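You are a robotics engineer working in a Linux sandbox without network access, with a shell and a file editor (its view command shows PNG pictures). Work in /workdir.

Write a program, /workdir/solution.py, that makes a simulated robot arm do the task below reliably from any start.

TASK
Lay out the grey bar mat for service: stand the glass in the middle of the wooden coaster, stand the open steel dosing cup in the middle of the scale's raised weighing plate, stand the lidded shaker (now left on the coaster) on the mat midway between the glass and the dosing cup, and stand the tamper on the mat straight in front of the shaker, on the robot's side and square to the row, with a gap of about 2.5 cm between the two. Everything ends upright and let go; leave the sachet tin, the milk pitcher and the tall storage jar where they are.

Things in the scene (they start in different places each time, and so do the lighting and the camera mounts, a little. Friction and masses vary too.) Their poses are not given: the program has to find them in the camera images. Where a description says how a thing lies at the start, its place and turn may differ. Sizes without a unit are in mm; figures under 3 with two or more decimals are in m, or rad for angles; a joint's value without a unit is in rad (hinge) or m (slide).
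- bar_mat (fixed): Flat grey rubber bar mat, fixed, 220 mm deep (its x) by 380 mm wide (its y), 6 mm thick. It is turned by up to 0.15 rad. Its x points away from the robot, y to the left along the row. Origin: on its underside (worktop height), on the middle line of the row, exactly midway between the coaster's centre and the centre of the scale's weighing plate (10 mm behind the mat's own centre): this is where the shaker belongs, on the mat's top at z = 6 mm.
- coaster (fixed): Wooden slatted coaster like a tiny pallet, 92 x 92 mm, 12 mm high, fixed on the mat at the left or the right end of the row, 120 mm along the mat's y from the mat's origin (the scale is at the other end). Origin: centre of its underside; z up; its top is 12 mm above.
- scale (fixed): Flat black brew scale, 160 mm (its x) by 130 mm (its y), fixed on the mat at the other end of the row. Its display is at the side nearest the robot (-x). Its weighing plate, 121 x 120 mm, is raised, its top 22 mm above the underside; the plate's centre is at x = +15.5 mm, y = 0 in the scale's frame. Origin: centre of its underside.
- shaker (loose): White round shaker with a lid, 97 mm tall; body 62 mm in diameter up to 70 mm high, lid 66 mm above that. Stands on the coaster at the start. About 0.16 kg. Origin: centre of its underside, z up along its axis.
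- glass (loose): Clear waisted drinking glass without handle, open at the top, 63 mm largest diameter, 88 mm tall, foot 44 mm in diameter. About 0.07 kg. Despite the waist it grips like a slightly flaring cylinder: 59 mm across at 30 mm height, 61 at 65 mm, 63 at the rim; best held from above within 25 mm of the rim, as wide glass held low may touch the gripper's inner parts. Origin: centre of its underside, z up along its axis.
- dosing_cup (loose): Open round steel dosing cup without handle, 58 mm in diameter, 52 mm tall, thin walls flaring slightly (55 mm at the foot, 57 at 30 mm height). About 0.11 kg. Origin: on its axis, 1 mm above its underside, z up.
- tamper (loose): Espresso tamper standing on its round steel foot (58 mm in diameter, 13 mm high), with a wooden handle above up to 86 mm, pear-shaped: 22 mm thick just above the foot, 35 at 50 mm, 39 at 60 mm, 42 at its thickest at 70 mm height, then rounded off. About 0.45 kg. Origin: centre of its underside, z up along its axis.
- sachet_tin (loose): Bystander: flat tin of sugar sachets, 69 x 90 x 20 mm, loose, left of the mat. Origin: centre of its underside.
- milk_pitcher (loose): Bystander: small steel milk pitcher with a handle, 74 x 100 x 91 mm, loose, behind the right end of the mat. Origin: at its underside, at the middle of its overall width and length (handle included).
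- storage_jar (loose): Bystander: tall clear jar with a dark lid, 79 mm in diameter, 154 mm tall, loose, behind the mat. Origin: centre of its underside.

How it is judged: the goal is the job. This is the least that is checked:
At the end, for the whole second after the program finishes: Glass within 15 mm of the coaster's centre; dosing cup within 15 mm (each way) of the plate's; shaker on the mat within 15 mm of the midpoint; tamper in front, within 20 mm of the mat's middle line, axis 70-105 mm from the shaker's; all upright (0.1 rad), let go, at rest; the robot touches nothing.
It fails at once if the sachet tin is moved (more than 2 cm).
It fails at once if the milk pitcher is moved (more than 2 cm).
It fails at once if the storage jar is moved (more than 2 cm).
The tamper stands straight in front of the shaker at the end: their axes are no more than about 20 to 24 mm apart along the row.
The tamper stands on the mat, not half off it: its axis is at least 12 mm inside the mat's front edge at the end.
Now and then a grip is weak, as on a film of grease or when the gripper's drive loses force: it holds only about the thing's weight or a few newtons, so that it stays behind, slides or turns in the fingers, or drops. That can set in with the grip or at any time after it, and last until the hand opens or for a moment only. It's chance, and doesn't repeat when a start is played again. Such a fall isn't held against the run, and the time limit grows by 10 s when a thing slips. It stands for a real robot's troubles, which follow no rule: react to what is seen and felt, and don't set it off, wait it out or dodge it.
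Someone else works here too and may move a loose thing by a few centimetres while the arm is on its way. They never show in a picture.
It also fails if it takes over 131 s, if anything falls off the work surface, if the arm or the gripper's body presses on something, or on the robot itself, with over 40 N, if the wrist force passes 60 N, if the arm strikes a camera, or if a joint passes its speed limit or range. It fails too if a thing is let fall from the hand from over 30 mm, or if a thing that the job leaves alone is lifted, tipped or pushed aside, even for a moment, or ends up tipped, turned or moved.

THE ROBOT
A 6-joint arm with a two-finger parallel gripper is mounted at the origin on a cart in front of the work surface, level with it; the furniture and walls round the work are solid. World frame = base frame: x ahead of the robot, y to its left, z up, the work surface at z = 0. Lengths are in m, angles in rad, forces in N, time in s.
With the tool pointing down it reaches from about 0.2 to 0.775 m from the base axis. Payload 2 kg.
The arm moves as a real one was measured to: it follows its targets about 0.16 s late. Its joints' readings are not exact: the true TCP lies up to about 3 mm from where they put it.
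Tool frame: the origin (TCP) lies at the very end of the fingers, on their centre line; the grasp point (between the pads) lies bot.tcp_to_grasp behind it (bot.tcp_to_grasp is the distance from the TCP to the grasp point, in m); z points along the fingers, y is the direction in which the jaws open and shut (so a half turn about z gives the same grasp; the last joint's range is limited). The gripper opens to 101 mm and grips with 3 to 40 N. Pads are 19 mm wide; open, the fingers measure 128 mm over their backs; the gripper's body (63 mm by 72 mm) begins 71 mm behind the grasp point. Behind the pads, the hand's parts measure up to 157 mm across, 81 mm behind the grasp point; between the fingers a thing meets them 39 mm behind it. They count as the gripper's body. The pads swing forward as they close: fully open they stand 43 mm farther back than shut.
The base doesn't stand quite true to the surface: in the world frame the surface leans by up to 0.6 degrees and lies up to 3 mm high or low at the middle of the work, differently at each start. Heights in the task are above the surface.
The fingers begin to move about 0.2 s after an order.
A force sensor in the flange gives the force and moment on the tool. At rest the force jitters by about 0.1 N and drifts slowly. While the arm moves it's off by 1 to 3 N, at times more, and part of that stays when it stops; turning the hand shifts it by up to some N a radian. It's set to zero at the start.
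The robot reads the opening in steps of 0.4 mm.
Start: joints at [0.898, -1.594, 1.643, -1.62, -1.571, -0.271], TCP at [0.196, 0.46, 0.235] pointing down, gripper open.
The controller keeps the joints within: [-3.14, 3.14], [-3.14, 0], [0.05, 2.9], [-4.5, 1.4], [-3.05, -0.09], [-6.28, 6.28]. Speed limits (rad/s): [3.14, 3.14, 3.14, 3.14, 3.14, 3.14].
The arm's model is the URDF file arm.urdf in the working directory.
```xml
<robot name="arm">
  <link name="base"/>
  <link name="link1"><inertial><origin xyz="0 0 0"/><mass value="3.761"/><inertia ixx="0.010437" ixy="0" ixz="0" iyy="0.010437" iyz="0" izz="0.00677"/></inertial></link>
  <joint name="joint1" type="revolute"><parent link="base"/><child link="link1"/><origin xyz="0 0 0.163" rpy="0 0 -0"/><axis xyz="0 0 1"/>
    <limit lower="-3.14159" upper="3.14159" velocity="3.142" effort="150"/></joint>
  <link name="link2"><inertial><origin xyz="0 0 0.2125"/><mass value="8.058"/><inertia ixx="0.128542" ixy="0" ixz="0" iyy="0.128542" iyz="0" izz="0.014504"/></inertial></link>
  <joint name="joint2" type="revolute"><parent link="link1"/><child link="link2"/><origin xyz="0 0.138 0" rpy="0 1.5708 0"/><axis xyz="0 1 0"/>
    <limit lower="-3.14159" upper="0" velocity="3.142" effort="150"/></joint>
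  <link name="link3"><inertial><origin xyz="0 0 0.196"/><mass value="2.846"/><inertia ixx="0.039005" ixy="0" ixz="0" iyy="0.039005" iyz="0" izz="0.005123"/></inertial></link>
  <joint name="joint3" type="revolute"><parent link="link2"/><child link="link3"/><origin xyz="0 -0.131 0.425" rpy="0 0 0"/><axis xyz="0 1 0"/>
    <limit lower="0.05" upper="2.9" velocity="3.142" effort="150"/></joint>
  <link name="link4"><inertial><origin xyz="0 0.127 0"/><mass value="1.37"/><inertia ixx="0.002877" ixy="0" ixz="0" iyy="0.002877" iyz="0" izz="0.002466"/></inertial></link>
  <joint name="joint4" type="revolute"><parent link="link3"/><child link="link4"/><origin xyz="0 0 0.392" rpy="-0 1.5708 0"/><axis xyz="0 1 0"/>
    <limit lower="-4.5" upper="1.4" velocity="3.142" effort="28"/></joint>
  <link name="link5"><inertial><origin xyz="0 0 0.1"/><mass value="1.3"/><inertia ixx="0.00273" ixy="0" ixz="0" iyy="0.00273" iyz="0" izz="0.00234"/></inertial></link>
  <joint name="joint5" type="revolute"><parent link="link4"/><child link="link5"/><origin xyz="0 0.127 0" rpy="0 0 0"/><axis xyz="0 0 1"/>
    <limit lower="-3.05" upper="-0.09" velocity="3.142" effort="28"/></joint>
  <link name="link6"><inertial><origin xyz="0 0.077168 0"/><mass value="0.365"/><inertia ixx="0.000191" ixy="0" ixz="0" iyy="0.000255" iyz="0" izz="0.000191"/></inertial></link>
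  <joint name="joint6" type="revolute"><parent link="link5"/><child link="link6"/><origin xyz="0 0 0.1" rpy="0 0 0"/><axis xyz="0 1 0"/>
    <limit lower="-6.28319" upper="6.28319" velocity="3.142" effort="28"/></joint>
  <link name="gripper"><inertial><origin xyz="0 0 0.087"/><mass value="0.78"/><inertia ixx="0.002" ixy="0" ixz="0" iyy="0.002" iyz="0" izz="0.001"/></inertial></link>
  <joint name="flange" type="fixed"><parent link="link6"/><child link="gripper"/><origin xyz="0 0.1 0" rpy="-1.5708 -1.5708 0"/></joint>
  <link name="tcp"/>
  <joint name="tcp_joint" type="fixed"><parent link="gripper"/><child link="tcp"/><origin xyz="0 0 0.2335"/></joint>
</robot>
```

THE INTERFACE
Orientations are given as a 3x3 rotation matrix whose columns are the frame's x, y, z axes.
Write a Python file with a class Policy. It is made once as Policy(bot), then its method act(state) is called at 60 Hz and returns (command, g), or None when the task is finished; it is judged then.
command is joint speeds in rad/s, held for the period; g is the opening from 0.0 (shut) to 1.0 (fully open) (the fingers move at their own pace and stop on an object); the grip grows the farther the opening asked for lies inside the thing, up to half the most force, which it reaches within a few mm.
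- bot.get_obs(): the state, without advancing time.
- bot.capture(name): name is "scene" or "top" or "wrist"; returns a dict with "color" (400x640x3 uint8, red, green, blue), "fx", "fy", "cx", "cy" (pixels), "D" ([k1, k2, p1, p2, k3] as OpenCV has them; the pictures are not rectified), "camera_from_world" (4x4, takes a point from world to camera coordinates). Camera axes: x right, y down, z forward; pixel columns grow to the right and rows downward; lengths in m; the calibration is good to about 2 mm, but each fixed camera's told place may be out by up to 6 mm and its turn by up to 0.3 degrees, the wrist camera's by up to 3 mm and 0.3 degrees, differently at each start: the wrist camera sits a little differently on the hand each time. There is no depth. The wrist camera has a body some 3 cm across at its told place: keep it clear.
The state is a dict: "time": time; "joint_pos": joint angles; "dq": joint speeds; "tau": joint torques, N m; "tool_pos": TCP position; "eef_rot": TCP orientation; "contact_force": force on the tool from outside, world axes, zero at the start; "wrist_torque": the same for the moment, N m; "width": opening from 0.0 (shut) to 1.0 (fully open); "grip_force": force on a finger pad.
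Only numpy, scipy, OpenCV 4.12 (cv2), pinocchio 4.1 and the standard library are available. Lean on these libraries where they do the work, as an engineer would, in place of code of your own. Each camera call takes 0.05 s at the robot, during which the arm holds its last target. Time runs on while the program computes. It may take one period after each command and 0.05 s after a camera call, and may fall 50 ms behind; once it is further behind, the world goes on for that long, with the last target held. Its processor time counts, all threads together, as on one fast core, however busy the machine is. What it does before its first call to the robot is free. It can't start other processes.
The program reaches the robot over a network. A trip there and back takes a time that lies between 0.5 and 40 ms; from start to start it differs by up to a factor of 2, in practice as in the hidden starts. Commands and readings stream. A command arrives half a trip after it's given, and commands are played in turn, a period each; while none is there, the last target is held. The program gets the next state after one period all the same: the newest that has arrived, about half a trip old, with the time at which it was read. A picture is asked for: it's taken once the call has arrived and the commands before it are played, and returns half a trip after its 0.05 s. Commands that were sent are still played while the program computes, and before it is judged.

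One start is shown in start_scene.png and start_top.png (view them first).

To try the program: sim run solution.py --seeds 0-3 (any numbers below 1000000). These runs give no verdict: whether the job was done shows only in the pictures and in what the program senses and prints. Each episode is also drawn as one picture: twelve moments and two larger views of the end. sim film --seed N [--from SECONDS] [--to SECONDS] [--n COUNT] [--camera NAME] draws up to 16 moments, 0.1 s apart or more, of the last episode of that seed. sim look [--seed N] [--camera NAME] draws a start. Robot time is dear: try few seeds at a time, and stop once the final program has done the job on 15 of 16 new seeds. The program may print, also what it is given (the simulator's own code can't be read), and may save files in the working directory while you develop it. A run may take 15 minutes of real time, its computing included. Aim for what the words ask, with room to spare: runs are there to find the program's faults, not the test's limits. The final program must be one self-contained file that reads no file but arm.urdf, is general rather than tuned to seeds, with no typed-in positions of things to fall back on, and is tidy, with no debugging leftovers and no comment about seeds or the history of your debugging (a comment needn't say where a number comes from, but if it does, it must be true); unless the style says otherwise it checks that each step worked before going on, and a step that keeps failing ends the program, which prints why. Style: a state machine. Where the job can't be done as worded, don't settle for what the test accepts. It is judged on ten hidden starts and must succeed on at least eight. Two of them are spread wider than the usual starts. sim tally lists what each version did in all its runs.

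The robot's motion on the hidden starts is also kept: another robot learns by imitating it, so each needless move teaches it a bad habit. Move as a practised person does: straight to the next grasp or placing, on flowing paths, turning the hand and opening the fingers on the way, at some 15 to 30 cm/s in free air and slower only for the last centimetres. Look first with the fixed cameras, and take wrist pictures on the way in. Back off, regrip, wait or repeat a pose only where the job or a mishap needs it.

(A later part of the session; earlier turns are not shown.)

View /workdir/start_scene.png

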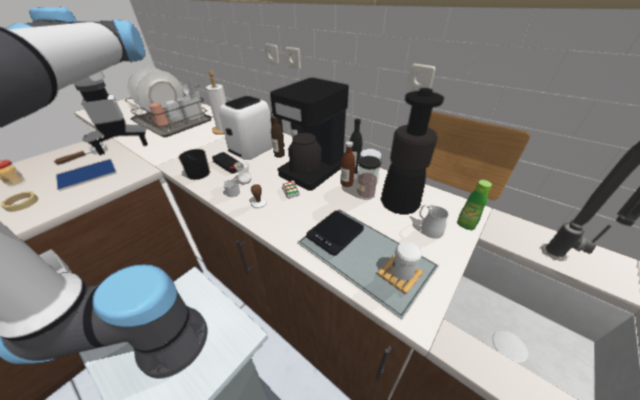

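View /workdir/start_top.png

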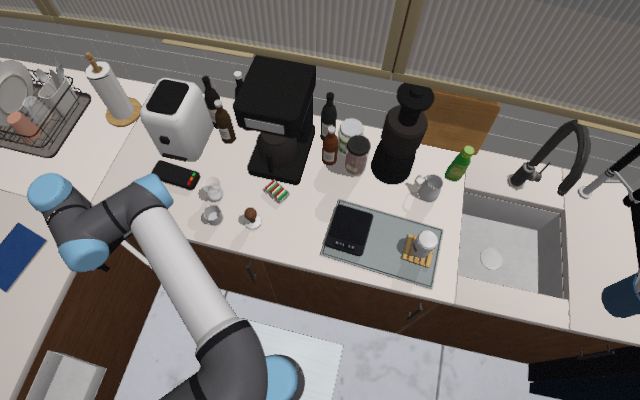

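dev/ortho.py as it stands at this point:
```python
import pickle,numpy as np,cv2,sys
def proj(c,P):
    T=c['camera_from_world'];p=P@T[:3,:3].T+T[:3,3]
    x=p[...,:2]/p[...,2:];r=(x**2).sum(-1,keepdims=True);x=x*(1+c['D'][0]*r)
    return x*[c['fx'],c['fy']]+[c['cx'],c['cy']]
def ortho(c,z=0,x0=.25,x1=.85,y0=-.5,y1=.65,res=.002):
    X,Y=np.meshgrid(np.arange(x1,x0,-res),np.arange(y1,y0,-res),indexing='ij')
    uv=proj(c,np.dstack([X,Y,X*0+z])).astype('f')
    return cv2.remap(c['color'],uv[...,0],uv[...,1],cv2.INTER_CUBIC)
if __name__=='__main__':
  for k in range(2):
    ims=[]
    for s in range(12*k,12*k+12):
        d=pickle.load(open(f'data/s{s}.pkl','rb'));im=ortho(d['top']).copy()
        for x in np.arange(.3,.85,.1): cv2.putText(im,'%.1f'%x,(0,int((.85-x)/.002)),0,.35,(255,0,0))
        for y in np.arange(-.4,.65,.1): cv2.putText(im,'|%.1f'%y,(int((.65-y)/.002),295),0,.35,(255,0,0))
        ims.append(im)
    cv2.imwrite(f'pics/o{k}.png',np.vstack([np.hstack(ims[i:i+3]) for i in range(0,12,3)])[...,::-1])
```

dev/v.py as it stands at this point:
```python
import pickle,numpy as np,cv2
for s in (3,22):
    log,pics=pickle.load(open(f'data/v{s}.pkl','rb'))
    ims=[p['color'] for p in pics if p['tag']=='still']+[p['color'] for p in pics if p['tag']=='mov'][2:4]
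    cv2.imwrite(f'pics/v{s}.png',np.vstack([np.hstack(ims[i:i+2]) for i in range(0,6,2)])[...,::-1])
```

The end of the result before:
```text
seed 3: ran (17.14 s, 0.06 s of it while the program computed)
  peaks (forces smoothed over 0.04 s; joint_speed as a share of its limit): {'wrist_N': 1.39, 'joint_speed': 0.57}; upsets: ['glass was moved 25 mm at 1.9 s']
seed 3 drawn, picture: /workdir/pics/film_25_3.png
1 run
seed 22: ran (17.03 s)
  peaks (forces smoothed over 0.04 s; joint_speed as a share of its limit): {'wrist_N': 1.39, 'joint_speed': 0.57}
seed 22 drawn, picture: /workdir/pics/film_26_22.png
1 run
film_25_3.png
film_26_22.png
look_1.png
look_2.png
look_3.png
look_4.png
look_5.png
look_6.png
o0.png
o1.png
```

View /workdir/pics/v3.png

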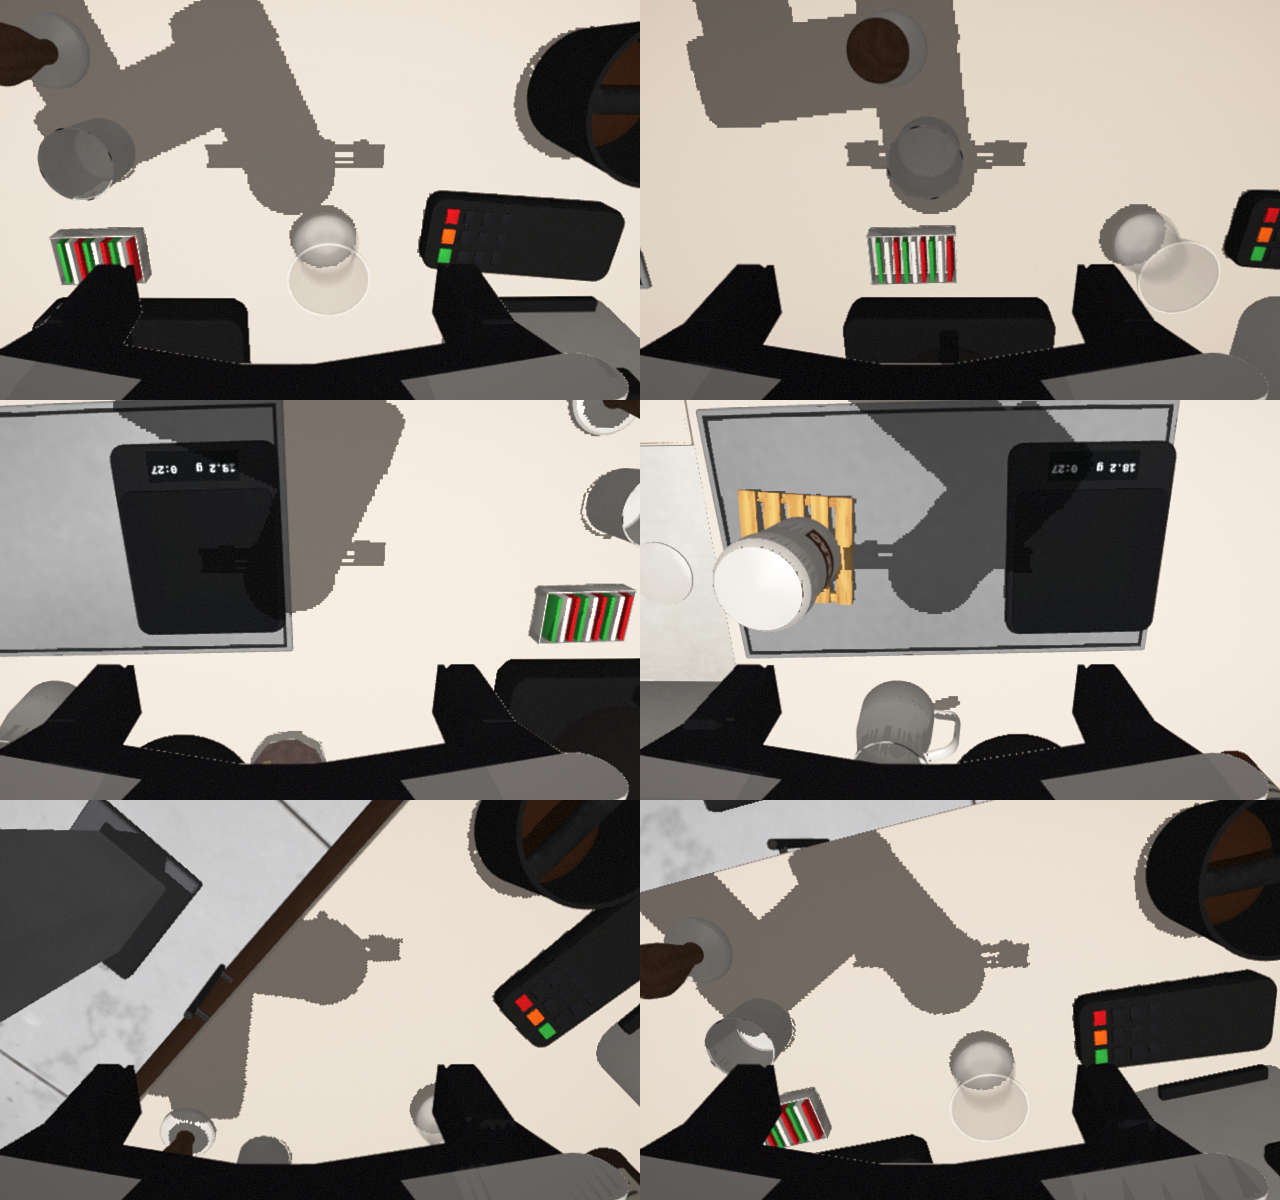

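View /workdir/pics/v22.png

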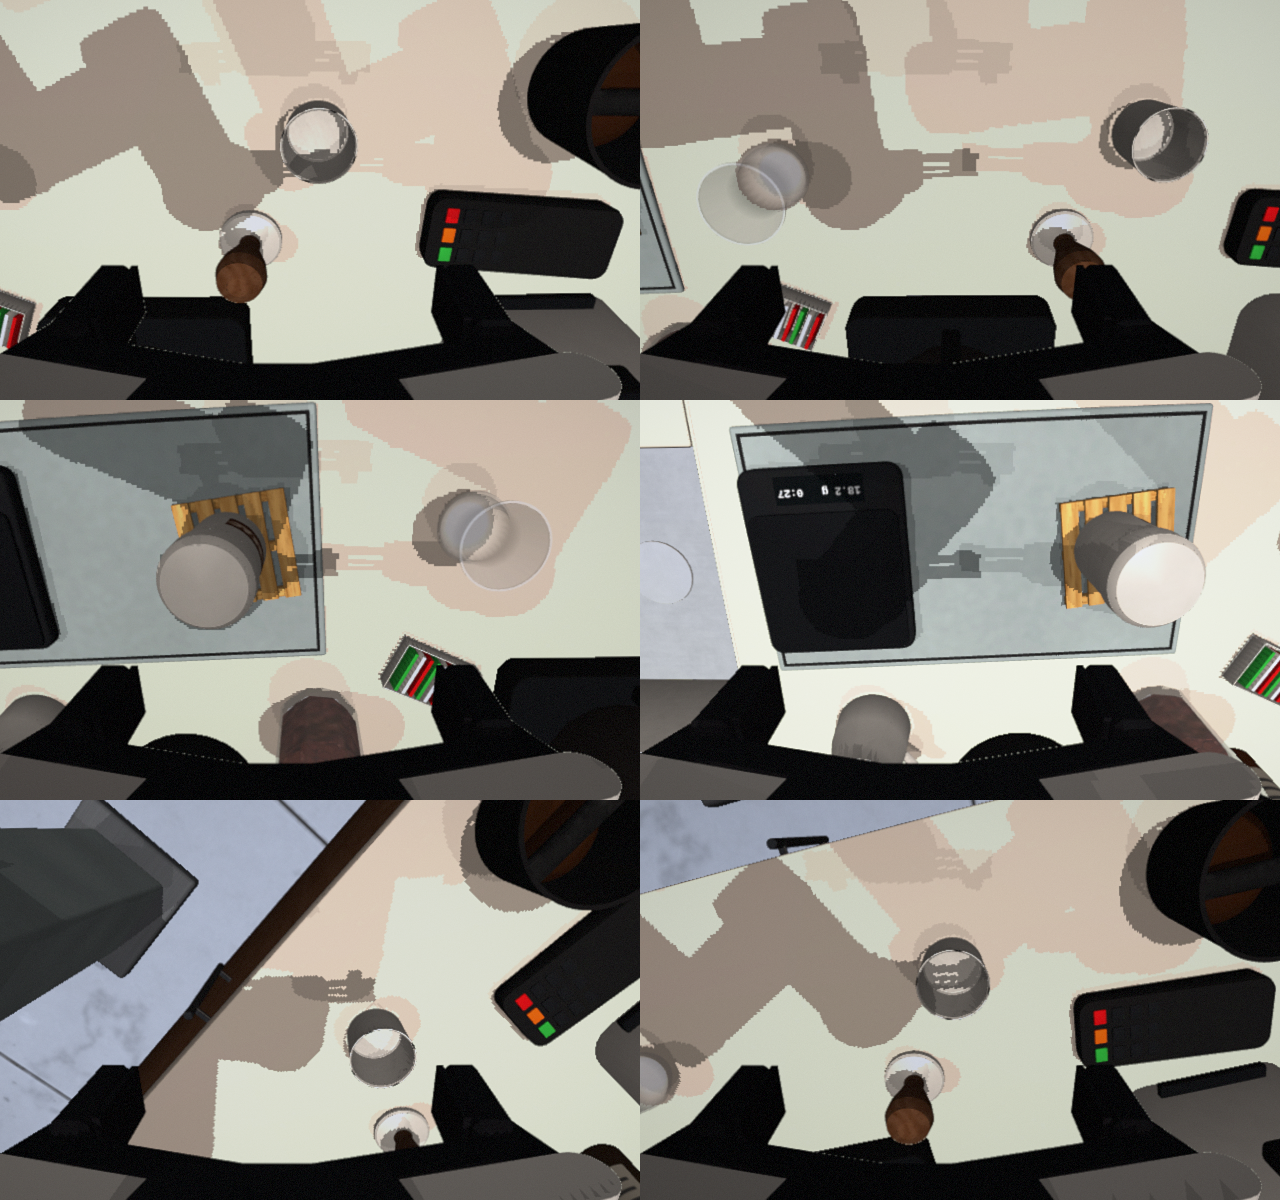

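```bash
cd /workdir; cat > dev/v.py <<'E'
import pickle,numpy as np,cv2,sys
sys.path.insert(0,'dev')
from ortho import proj
np.set_printoptions(precision=4,suppress=True,linewidth=180)
log,pics=pickle.load(open(f'data/v22.pkl','rb'))
for i in list(range(0,200,5))+list(range(570,700,4)):
    st,q,p,g=log[i];print(i,'%.3f'%st['time'],p[:3],st['tool_pos'],np.abs(q-st['joint_pos']).max().round(4),st['contact_force'].round(2),g,round(st['width'],3),st['grip_force'])
for p in pics:
    if p['name']=='wrist':
        T=np.linalg.inv(p['camera_from_world'])
        o=[]
        for k in('before','after'):
            s=p[k];o.append(s['eef_rot'].T@(T[:3,3]-s['tool_pos']))
        print(p['tag'],p['before']['time'],p['after']['time'],*o,p['after']['width'],p['after']['grip_force'])
print(s['eef_rot'].T@T[:3,:3], p.keys())
ims=[p['color'] for p in pics if p['tag']=='g']+[pics[-1]['color']]
cv2.imwrite(f'pics/g.png',np.vstack([np.hstack(ims[i:i+2]) for i in range(0,6,2)])[...,::-1])
rows=[]
for s in (0,3,6,10,11,14,20,22):
    d=pickle.load(open(f'data/s{s}.pkl','rb'));r=[]
    for n in('top','scene'):
        u,v=proj(d[n],np.array([.5,.29,.03])).astype(int)
        r.append(cv2.resize(d[n]['color'][v-45:v+45,u-55:u+55],None,fx=4,fy=4,interpolation=cv2.INTER_CUBIC))
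    rows.append(np.hstack(r))
cv2.imwrite('pics/z.png',np.vstack([np.hstack(rows[i:i+2]) for i in range(0,8,2)])[...,::-1])
E
python3 dev/v.py
```

View /workdir/pics/g.png

View /workdir/pics/z.png

View /workdir/pics/film_26_22.png

```text
0 0.000 [0.1955 0.4602 0.235 ] [0.1955 0.4602 0.235 ] 0.0 [0. 0. 0.] 1.0 1.002 0.0
5 0.200 [0.1957 0.4601 0.235 ] [0.1955 0.4602 0.235 ] 0.0015 [-0.17  0.01 -0.28] 1.0 1.002 0.0
10 0.283 [0.1965 0.4598 0.2349] [0.1956 0.4602 0.235 ] 0.0086 [-0.44  0.2   0.08] 1.0 1.002 0.0
15 0.367 [0.1984 0.4591 0.2346] [0.1959 0.4601 0.235 ] 0.0229 [-0.35 -0.39 -0.16] 1.0 1.002 0.0
20 0.450 [0.2018 0.458  0.2342] [0.1969 0.4597 0.2348] 0.044 [-0.44 -0.21 -0.18] 1.0 1.002 0.0
25 0.533 [0.2068 0.4562 0.2336] [0.1988 0.459  0.2346] 0.0706 [ 0.15 -0.56  0.26] 1.0 1.002 0.0
30 0.617 [0.2135 0.4539 0.2328] [0.2022 0.4579 0.2342] 0.101 [0.17 1.21 0.38] 1.0 1.002 0.0
35 0.758 [0.2221 0.4508 0.2317] [0.2096 0.4552 0.2333] 0.1122 [-1.03  0.17  0.01] 1.0 1.002 0.0
40 0.842 [0.2324 0.4472 0.2305] [0.2147 0.4535 0.2327] 0.1574 [-1.63 -0.34 -0.57] 1.0 1.002 0.0
45 0.925 [0.2445 0.4429 0.229 ] [0.2225 0.4508 0.2317] 0.1954 [-1.15  0.04 -0.62] 1.0 1.002 0.0
50 1.008 [0.2581 0.4382 0.2273] [0.2324 0.4473 0.2305] 0.2278 [-0.23  0.07 -1.08] 1.0 1.002 0.0
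55 1.092 [0.273  0.4329 0.2255] [0.2441 0.4432 0.2291] 0.2557 [ 0.78 -0.49  0.51] 1.0 1.002 0.0
60 1.175 [0.2891 0.4272 0.2235] [0.2575 0.4386 0.2274] 0.2789 [ 2.11 -0.89  0.14] 1.0 1.002 0.0
65 1.317 [0.3061 0.4213 0.2214] [0.2791 0.4309 0.2247] 0.2385 [ 1.27 -0.14  0.69] 1.0 1.002 0.0
70 1.400 [0.3236 0.4151 0.2192] [0.2909 0.4268 0.2233] 0.2852 [ 0.67  1.13 -0.59] 1.0 1.002 0.0
75 1.483 [0.3413 0.4088 0.2171] [0.3058 0.4217 0.2215] 0.3078 [ 2.09 -0.15  0.67] 1.0 1.002 0.0
80 1.567 [0.359  0.4026 0.2149] [0.3224 0.4159 0.2195] 0.3154 [ 0.98 -2.32  0.72] 1.0 1.002 0.0
85 1.650 [0.3763 0.3965 0.2128] [0.3398 0.4098 0.2174] 0.3135 [ 2.65  0.88 -1.23] 1.0 1.002 0.0
90 1.733 [0.393  0.3907 0.2107] [0.3572 0.4036 0.2152] 0.3048 [ 2.35 -0.17  1.39] 1.0 1.002 0.0
95 1.875 [0.4086 0.3851 0.2088] [0.3821 0.3946 0.212 ] 0.2264 [1.74 0.3  0.84] 1.0 1.002 0.0
100 1.958 [0.4231 0.38   0.207 ] [0.394  0.3905 0.2106] 0.2443 [ 1.58  0.19 -0.23] 1.0 1.002 0.0
105 2.042 [0.4361 0.3755 0.2054] [0.4077 0.3857 0.209 ] 0.2376 [ 2.76 -2.04 -0.62] 1.0 1.002 0.0
110 2.125 [0.4475 0.3715 0.204 ] [0.4214 0.3809 0.2073] 0.2175 [ 3.55 -0.73 -0.44] 1.0 1.002 0.0
115 2.208 [0.4571 0.3681 0.2028] [0.4342 0.3763 0.2057] 0.1908 [ 2.88 -0.3   0.23] 1.0 1.002 0.0
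120 2.292 [0.4649 0.3653 0.2019] [0.4456 0.3723 0.2043] 0.161 [ 4.67 -1.14  0.36] 1.0 1.002 0.0
125 2.433 [0.471  0.3632 0.2011] [0.4595 0.3672 0.2024] 0.0964 [3.21 0.06 0.63] 1.0 1.002 0.0
130 2.517 [0.4753 0.3617 0.2006] [0.4649 0.3653 0.2019] 0.0855 [ 3.67 -0.28  1.22] 1.0 1.002 0.0
135 2.600 [0.478  0.3607 0.2002] [0.4701 0.3635 0.2012] 0.0654 [2.96 0.28 0.26] 1.0 1.002 0.0
140 2.683 [0.4794 0.3602 0.2001] [0.4742 0.362  0.2007] 0.0434 [ 4.39 -0.1  -0.38] 1.0 1.002 0.0
145 2.767 [0.4799 0.36   0.2   ] [0.4771 0.361  0.2003] 0.0242 [ 4.12 -0.27 -0.39] 1.0 1.002 0.0
150 2.850 [0.48 0.36 0.2 ] [0.4788 0.3604 0.2001] 0.0109 [4.35 0.18 0.18] 1.0 1.002 0.0
155 2.992 [0.48 0.36 0.2 ] [0.4798 0.3601 0.2   ] 0.0021 [ 4.02 -0.01 -0.01] 1.0 1.002 0.0
160 3.075 [0.48 0.36 0.2 ] [0.4799 0.36   0.2   ] 0.0008 [3.72 0.1  0.04] 1.0 1.002 0.0
165 3.158 [0.48 0.36 0.2 ] [0.48 0.36 0.2 ] 0.0003 [ 3.67  0.55 -0.15] 1.0 1.002 0.0
170 3.242 [0.48 0.36 0.2 ] [0.48 0.36 0.2 ] 0.0001 [3.78 0.58 0.04] 1.0 1.002 0.0
175 3.325 [0.48 0.36 0.2 ] [0.48 0.36 0.2 ] 0.0 [3.86 0.33 0.2 ] 1.0 1.002 0.0
180 3.408 [0.48 0.36 0.2 ] [0.48 0.36 0.2 ] 0.0 [3.58 0.41 0.11] 1.0 1.002 0.0
185 3.558 [0.48   0.3596 0.2   ] [0.48 0.36 0.2 ] 0.0008 [ 3.8   0.11 -0.04] 1.0 1.002 0.0
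190 3.642 [0.48   0.3576 0.2   ] [0.48   0.3599 0.2   ] 0.0041 [3.76 0.34 0.21] 1.0 1.002 0.0
195 3.725 [0.48   0.3532 0.2   ] [0.48   0.3591 0.2   ] 0.0104 [ 3.92  0.22 -0.02] 1.0 1.002 0.0
570 10.733 [ 0.52 -0.28  0.2 ] [ 0.52 -0.28  0.2 ] 0.0 [4.29 0.06 0.25] 0.85 1.002 0.0
574 10.858 [ 0.52 -0.28  0.2 ] [ 0.52 -0.28  0.2 ] 0.0 [ 4.22  0.18 -0.12] 0.85 1.002 0.0
578 10.925 [ 0.52 -0.28  0.2 ] [ 0.52 -0.28  0.2 ] 0.0 [ 4.31  0.29 -0.18] 0.85 1.002 0.0
582 10.992 [ 0.52 -0.28  0.2 ] [ 0.52 -0.28  0.2 ] 0.0 [ 4.2   0.28 -0.08] 0.85 1.002 0.0
586 11.058 [ 0.52 -0.28  0.2 ] [ 0.52 -0.28  0.2 ] 0.0 [4.52 0.58 0.13] 0.85 0.968 0.0
590 11.125 [ 0.52 -0.28  0.2 ] [ 0.52 -0.28  0.2 ] 0.0 [4.17 0.45 0.01] 0.85 0.916 0.0
594 11.192 [ 0.52 -0.28  0.2 ] [ 0.52 -0.28  0.2 ] 0.0 [ 4.28  0.69 -0.39] 0.85 0.857 0.0
598 11.258 [ 0.52 -0.28  0.2 ] [ 0.52 -0.28  0.2 ] 0.0 [ 4.47  0.44 -0.03] 0.85 0.85 0.0
602 11.325 [ 0.52 -0.28  0.2 ] [ 0.52 -0.28  0.2 ] 0.0 [4.49 0.41 0.06] 0.85 0.85 0.0
606 11.392 [ 0.52 -0.28  0.2 ] [ 0.52 -0.28  0.2 ] 0.0 [4.4  0.38 0.  ] 0.85 0.85 0.0
610 11.458 [ 0.52 -0.28  0.2 ] [ 0.52 -0.28  0.2 ] 0.0 [4.45 0.43 0.04] 0.85 0.85 0.0
614 11.525 [ 0.52 -0.28  0.2 ] [ 0.52 -0.28  0.2 ] 0.0 [4.21 0.41 0.21] 0.85 0.85 0.0
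618 11.592 [ 0.52 -0.28  0.2 ] [ 0.52 -0.28  0.2 ] 0.0 [4.5  0.09 0.05] 0.85 0.85 0.0
622 11.658 [ 0.52 -0.28  0.2 ] [ 0.52 -0.28  0.2 ] 0.0 [4.52 0.67 0.15] 0.85 0.85 0.0
626 11.783 [ 0.52 -0.28  0.2 ] [ 0.52 -0.28  0.2 ] 0.0 [ 4.5   0.31 -0.02] 0.7 0.85 0.0
630 11.850 [ 0.52 -0.28  0.2 ] [ 0.52 -0.28  0.2 ] 0.0 [4.2  0.32 0.15] 0.7 0.85 0.0
634 11.917 [ 0.52 -0.28  0.2 ] [ 0.52 -0.28  0.2 ] 0.0 [4.37 0.26 0.21] 0.7 0.85 0.0
638 11.983 [ 0.52 -0.28  0.2 ] [ 0.52 -0.28  0.2 ] 0.0 [ 4.43  0.13 -0.11] 0.7 0.831 0.0
642 12.050 [ 0.52 -0.28  0.2 ] [ 0.52 -0.28  0.2 ] 0.0 [ 4.1   0.35 -0.35] 0.7 0.749 0.0
646 12.117 [ 0.52 -0.28  0.2 ] [ 0.52 -0.28  0.2 ] 0.0 [4.38 0.38 0.14] 0.7 0.701 0.0
650 12.183 [ 0.52 -0.28  0.2 ] [ 0.52 -0.28  0.2 ] 0.0 [4.5  0.57 0.12] 0.7 0.701 0.0
654 12.250 [ 0.52 -0.28  0.2 ] [ 0.52 -0.28  0.2 ] 0.0 [ 4.19  0.5  -0.05] 0.7 0.701 0.0
658 12.317 [ 0.52 -0.28  0.2 ] [ 0.52 -0.28  0.2 ] 0.0 [4.18 0.25 0.  ] 0.7 0.701 0.0
662 12.383 [ 0.52 -0.28  0.2 ] [ 0.52 -0.28  0.2 ] 0.0 [ 4.46  0.48 -0.09] 0.7 0.701 0.0
666 12.450 [ 0.52 -0.28  0.2 ] [ 0.52 -0.28  0.2 ] 0.0 [4.44 0.41 0.17] 0.7 0.701 0.0
670 12.517 [ 0.52 -0.28  0.2 ] [ 0.52 -0.28  0.2 ] 0.0 [4.54 0.45 0.09] 0.7 0.701 0.0
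674 12.583 [ 0.52 -0.28  0.2 ] [ 0.52 -0.28  0.2 ] 0.0 [4.35 0.57 0.12] 0.7 0.701 0.0
678 12.650 [ 0.52 -0.28  0.2 ] [ 0.52 -0.28  0.2 ] 0.0 [4.31 0.48 0.14] 0.6 0.701 0.0
682 12.783 [ 0.52 -0.28  0.2 ] [ 0.52 -0.28  0.2 ] 0.0 [ 4.21  0.39 -0.09] 0.6 0.701 0.0
686 12.850 [ 0.52 -0.28  0.2 ] [ 0.52 -0.28  0.2 ] 0.0 [4.11 0.49 0.2 ] 0.6 0.701 0.0
690 12.917 [ 0.52 -0.28  0.2 ] [ 0.52 -0.28  0.2 ] 0.0 [4.38 0.23 0.04] 0.6 0.701 0.0
694 12.983 [ 0.52 -0.28  0.2 ] [ 0.52 -0.28  0.2 ] 0.0 [ 4.43  0.26 -0.28] 0.6 0.638 0.0
698 13.050 [ 0.52 -0.28  0.2 ] [ 0.52 -0.28  0.2 ] 0.0 [4.22 0.23 0.19] 0.6 0.601 0.0
mov 0.6167 0.675 [ 0.0824  0.0084 -0.1749] [ 0.0822  0.0068 -0.1753] 1.0017857142857143 0.0
mov 1.175 1.2333 [ 0.0819  0.0088 -0.1747] [ 0.0856  0.0048 -0.176 ] 1.0017857142857143 0.0
mov 1.7333 1.7917 [ 0.0808  0.0081 -0.1747] [ 0.0914  0.0095 -0.1762] 1.0017857142857143 0.0
mov 2.2917 2.35 [ 0.0813  0.0075 -0.1748] [ 0.0881  0.0125 -0.1757] 1.0017857142857143 0.0
mov 2.85 2.9083 [ 0.0822  0.0081 -0.1749] [ 0.0828  0.0086 -0.175 ] 1.0017857142857143 0.0
still 3.4083 3.475 [ 0.0823  0.0082 -0.1749] [ 0.0823  0.0082 -0.1749] 1.0017857142857143 0.0
mov 3.975 4.0417 [ 0.0823  0.0073 -0.1749] [ 0.0824  0.0147 -0.1749] 1.0017857142857143 0.0
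mov 4.5417 4.6083 [ 0.0823  0.0066 -0.1749] [ 0.0823  0.0187 -0.1749] 1.0017857142857143 0.0
mov 5.1083 5.175 [ 0.0823  0.0079 -0.1749] [ 0.0823  0.0095 -0.1749] 1.0017857142857143 0.0
still 5.675 5.7417 [ 0.0823  0.0082 -0.1749] [ 0.0823  0.0082 -0.1749] 1.0017857142857143 0.0
mov 6.2417 6.3083 [ 0.0822  0.0075 -0.1749] [ 0.0832  0.0139 -0.1749] 1.0017857142857143 0.0
mov 6.8083 6.875 [ 0.082   0.0061 -0.1749] [ 0.0844  0.0226 -0.1749] 1.0017857142857143 0.0
mov 7.375 7.4417 [ 0.0821  0.0065 -0.1749] [ 0.0838  0.0191 -0.1749] 1.0017857142857143 0.0
mov 7.9417 8.0 [ 0.0823  0.008  -0.1749] [ 0.0824  0.0091 -0.1749] 1.0017857142857143 0.0
still 8.5 8.5583 [ 0.0823  0.0082 -0.1749] [ 0.0823  0.0082 -0.1749] 1.0017857142857143 0.0
mov 9.0583 9.1167 [ 0.0823  0.0071 -0.1749] [ 0.0824  0.0151 -0.1749] 1.0017857142857143 0.0
mov 9.6167 9.675 [ 0.0823  0.0062 -0.1749] [ 0.0823  0.0196 -0.1749] 1.0017857142857143 0.0
mov 10.175 10.2333 [ 0.0823  0.0079 -0.1749] [ 0.0823  0.0096 -0.1749] 1.0017857142857143 0.0
still 10.7333 10.7917 [ 0.0823  0.0082 -0.1749] [ 0.0823  0.0082 -0.1749] 1.0017857142857143 0.0
g 11.6917 11.75 [ 0.0823  0.0082 -0.1749] [ 0.0823  0.0082 -0.1749] 0.8496626984126984 0.0
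g 12.65 12.7167 [ 0.0823  0.0082 -0.1749] [ 0.0823  0.0082 -0.1749] 0.7012499999999999 0.0
g 13.6167 13.6833 [ 0.0823  0.0082 -0.1749] [ 0.0823  0.0082 -0.1749] 0.6010714285714285 0.0
g 14.5833 14.65 [ 0.0823  0.0082 -0.1749] [ 0.0823  0.0082 -0.1749] 0.4007142857142857 0.0
g 15.55 15.6167 [ 0.0823  0.0082 -0.1749] [ 0.0823  0.0082 -0.1749] -0.0 0.0
[[ 0.0009 -0.9311 -0.3649]
 [ 1.      0.0009  0.0001]
 [ 0.0003 -0.3649  0.9311]] dict_keys(['color', 'fx', 'fy', 'cx', 'cy', 'D', 'camera_from_world', 'tag', 'name', 'before', 'after'])
```

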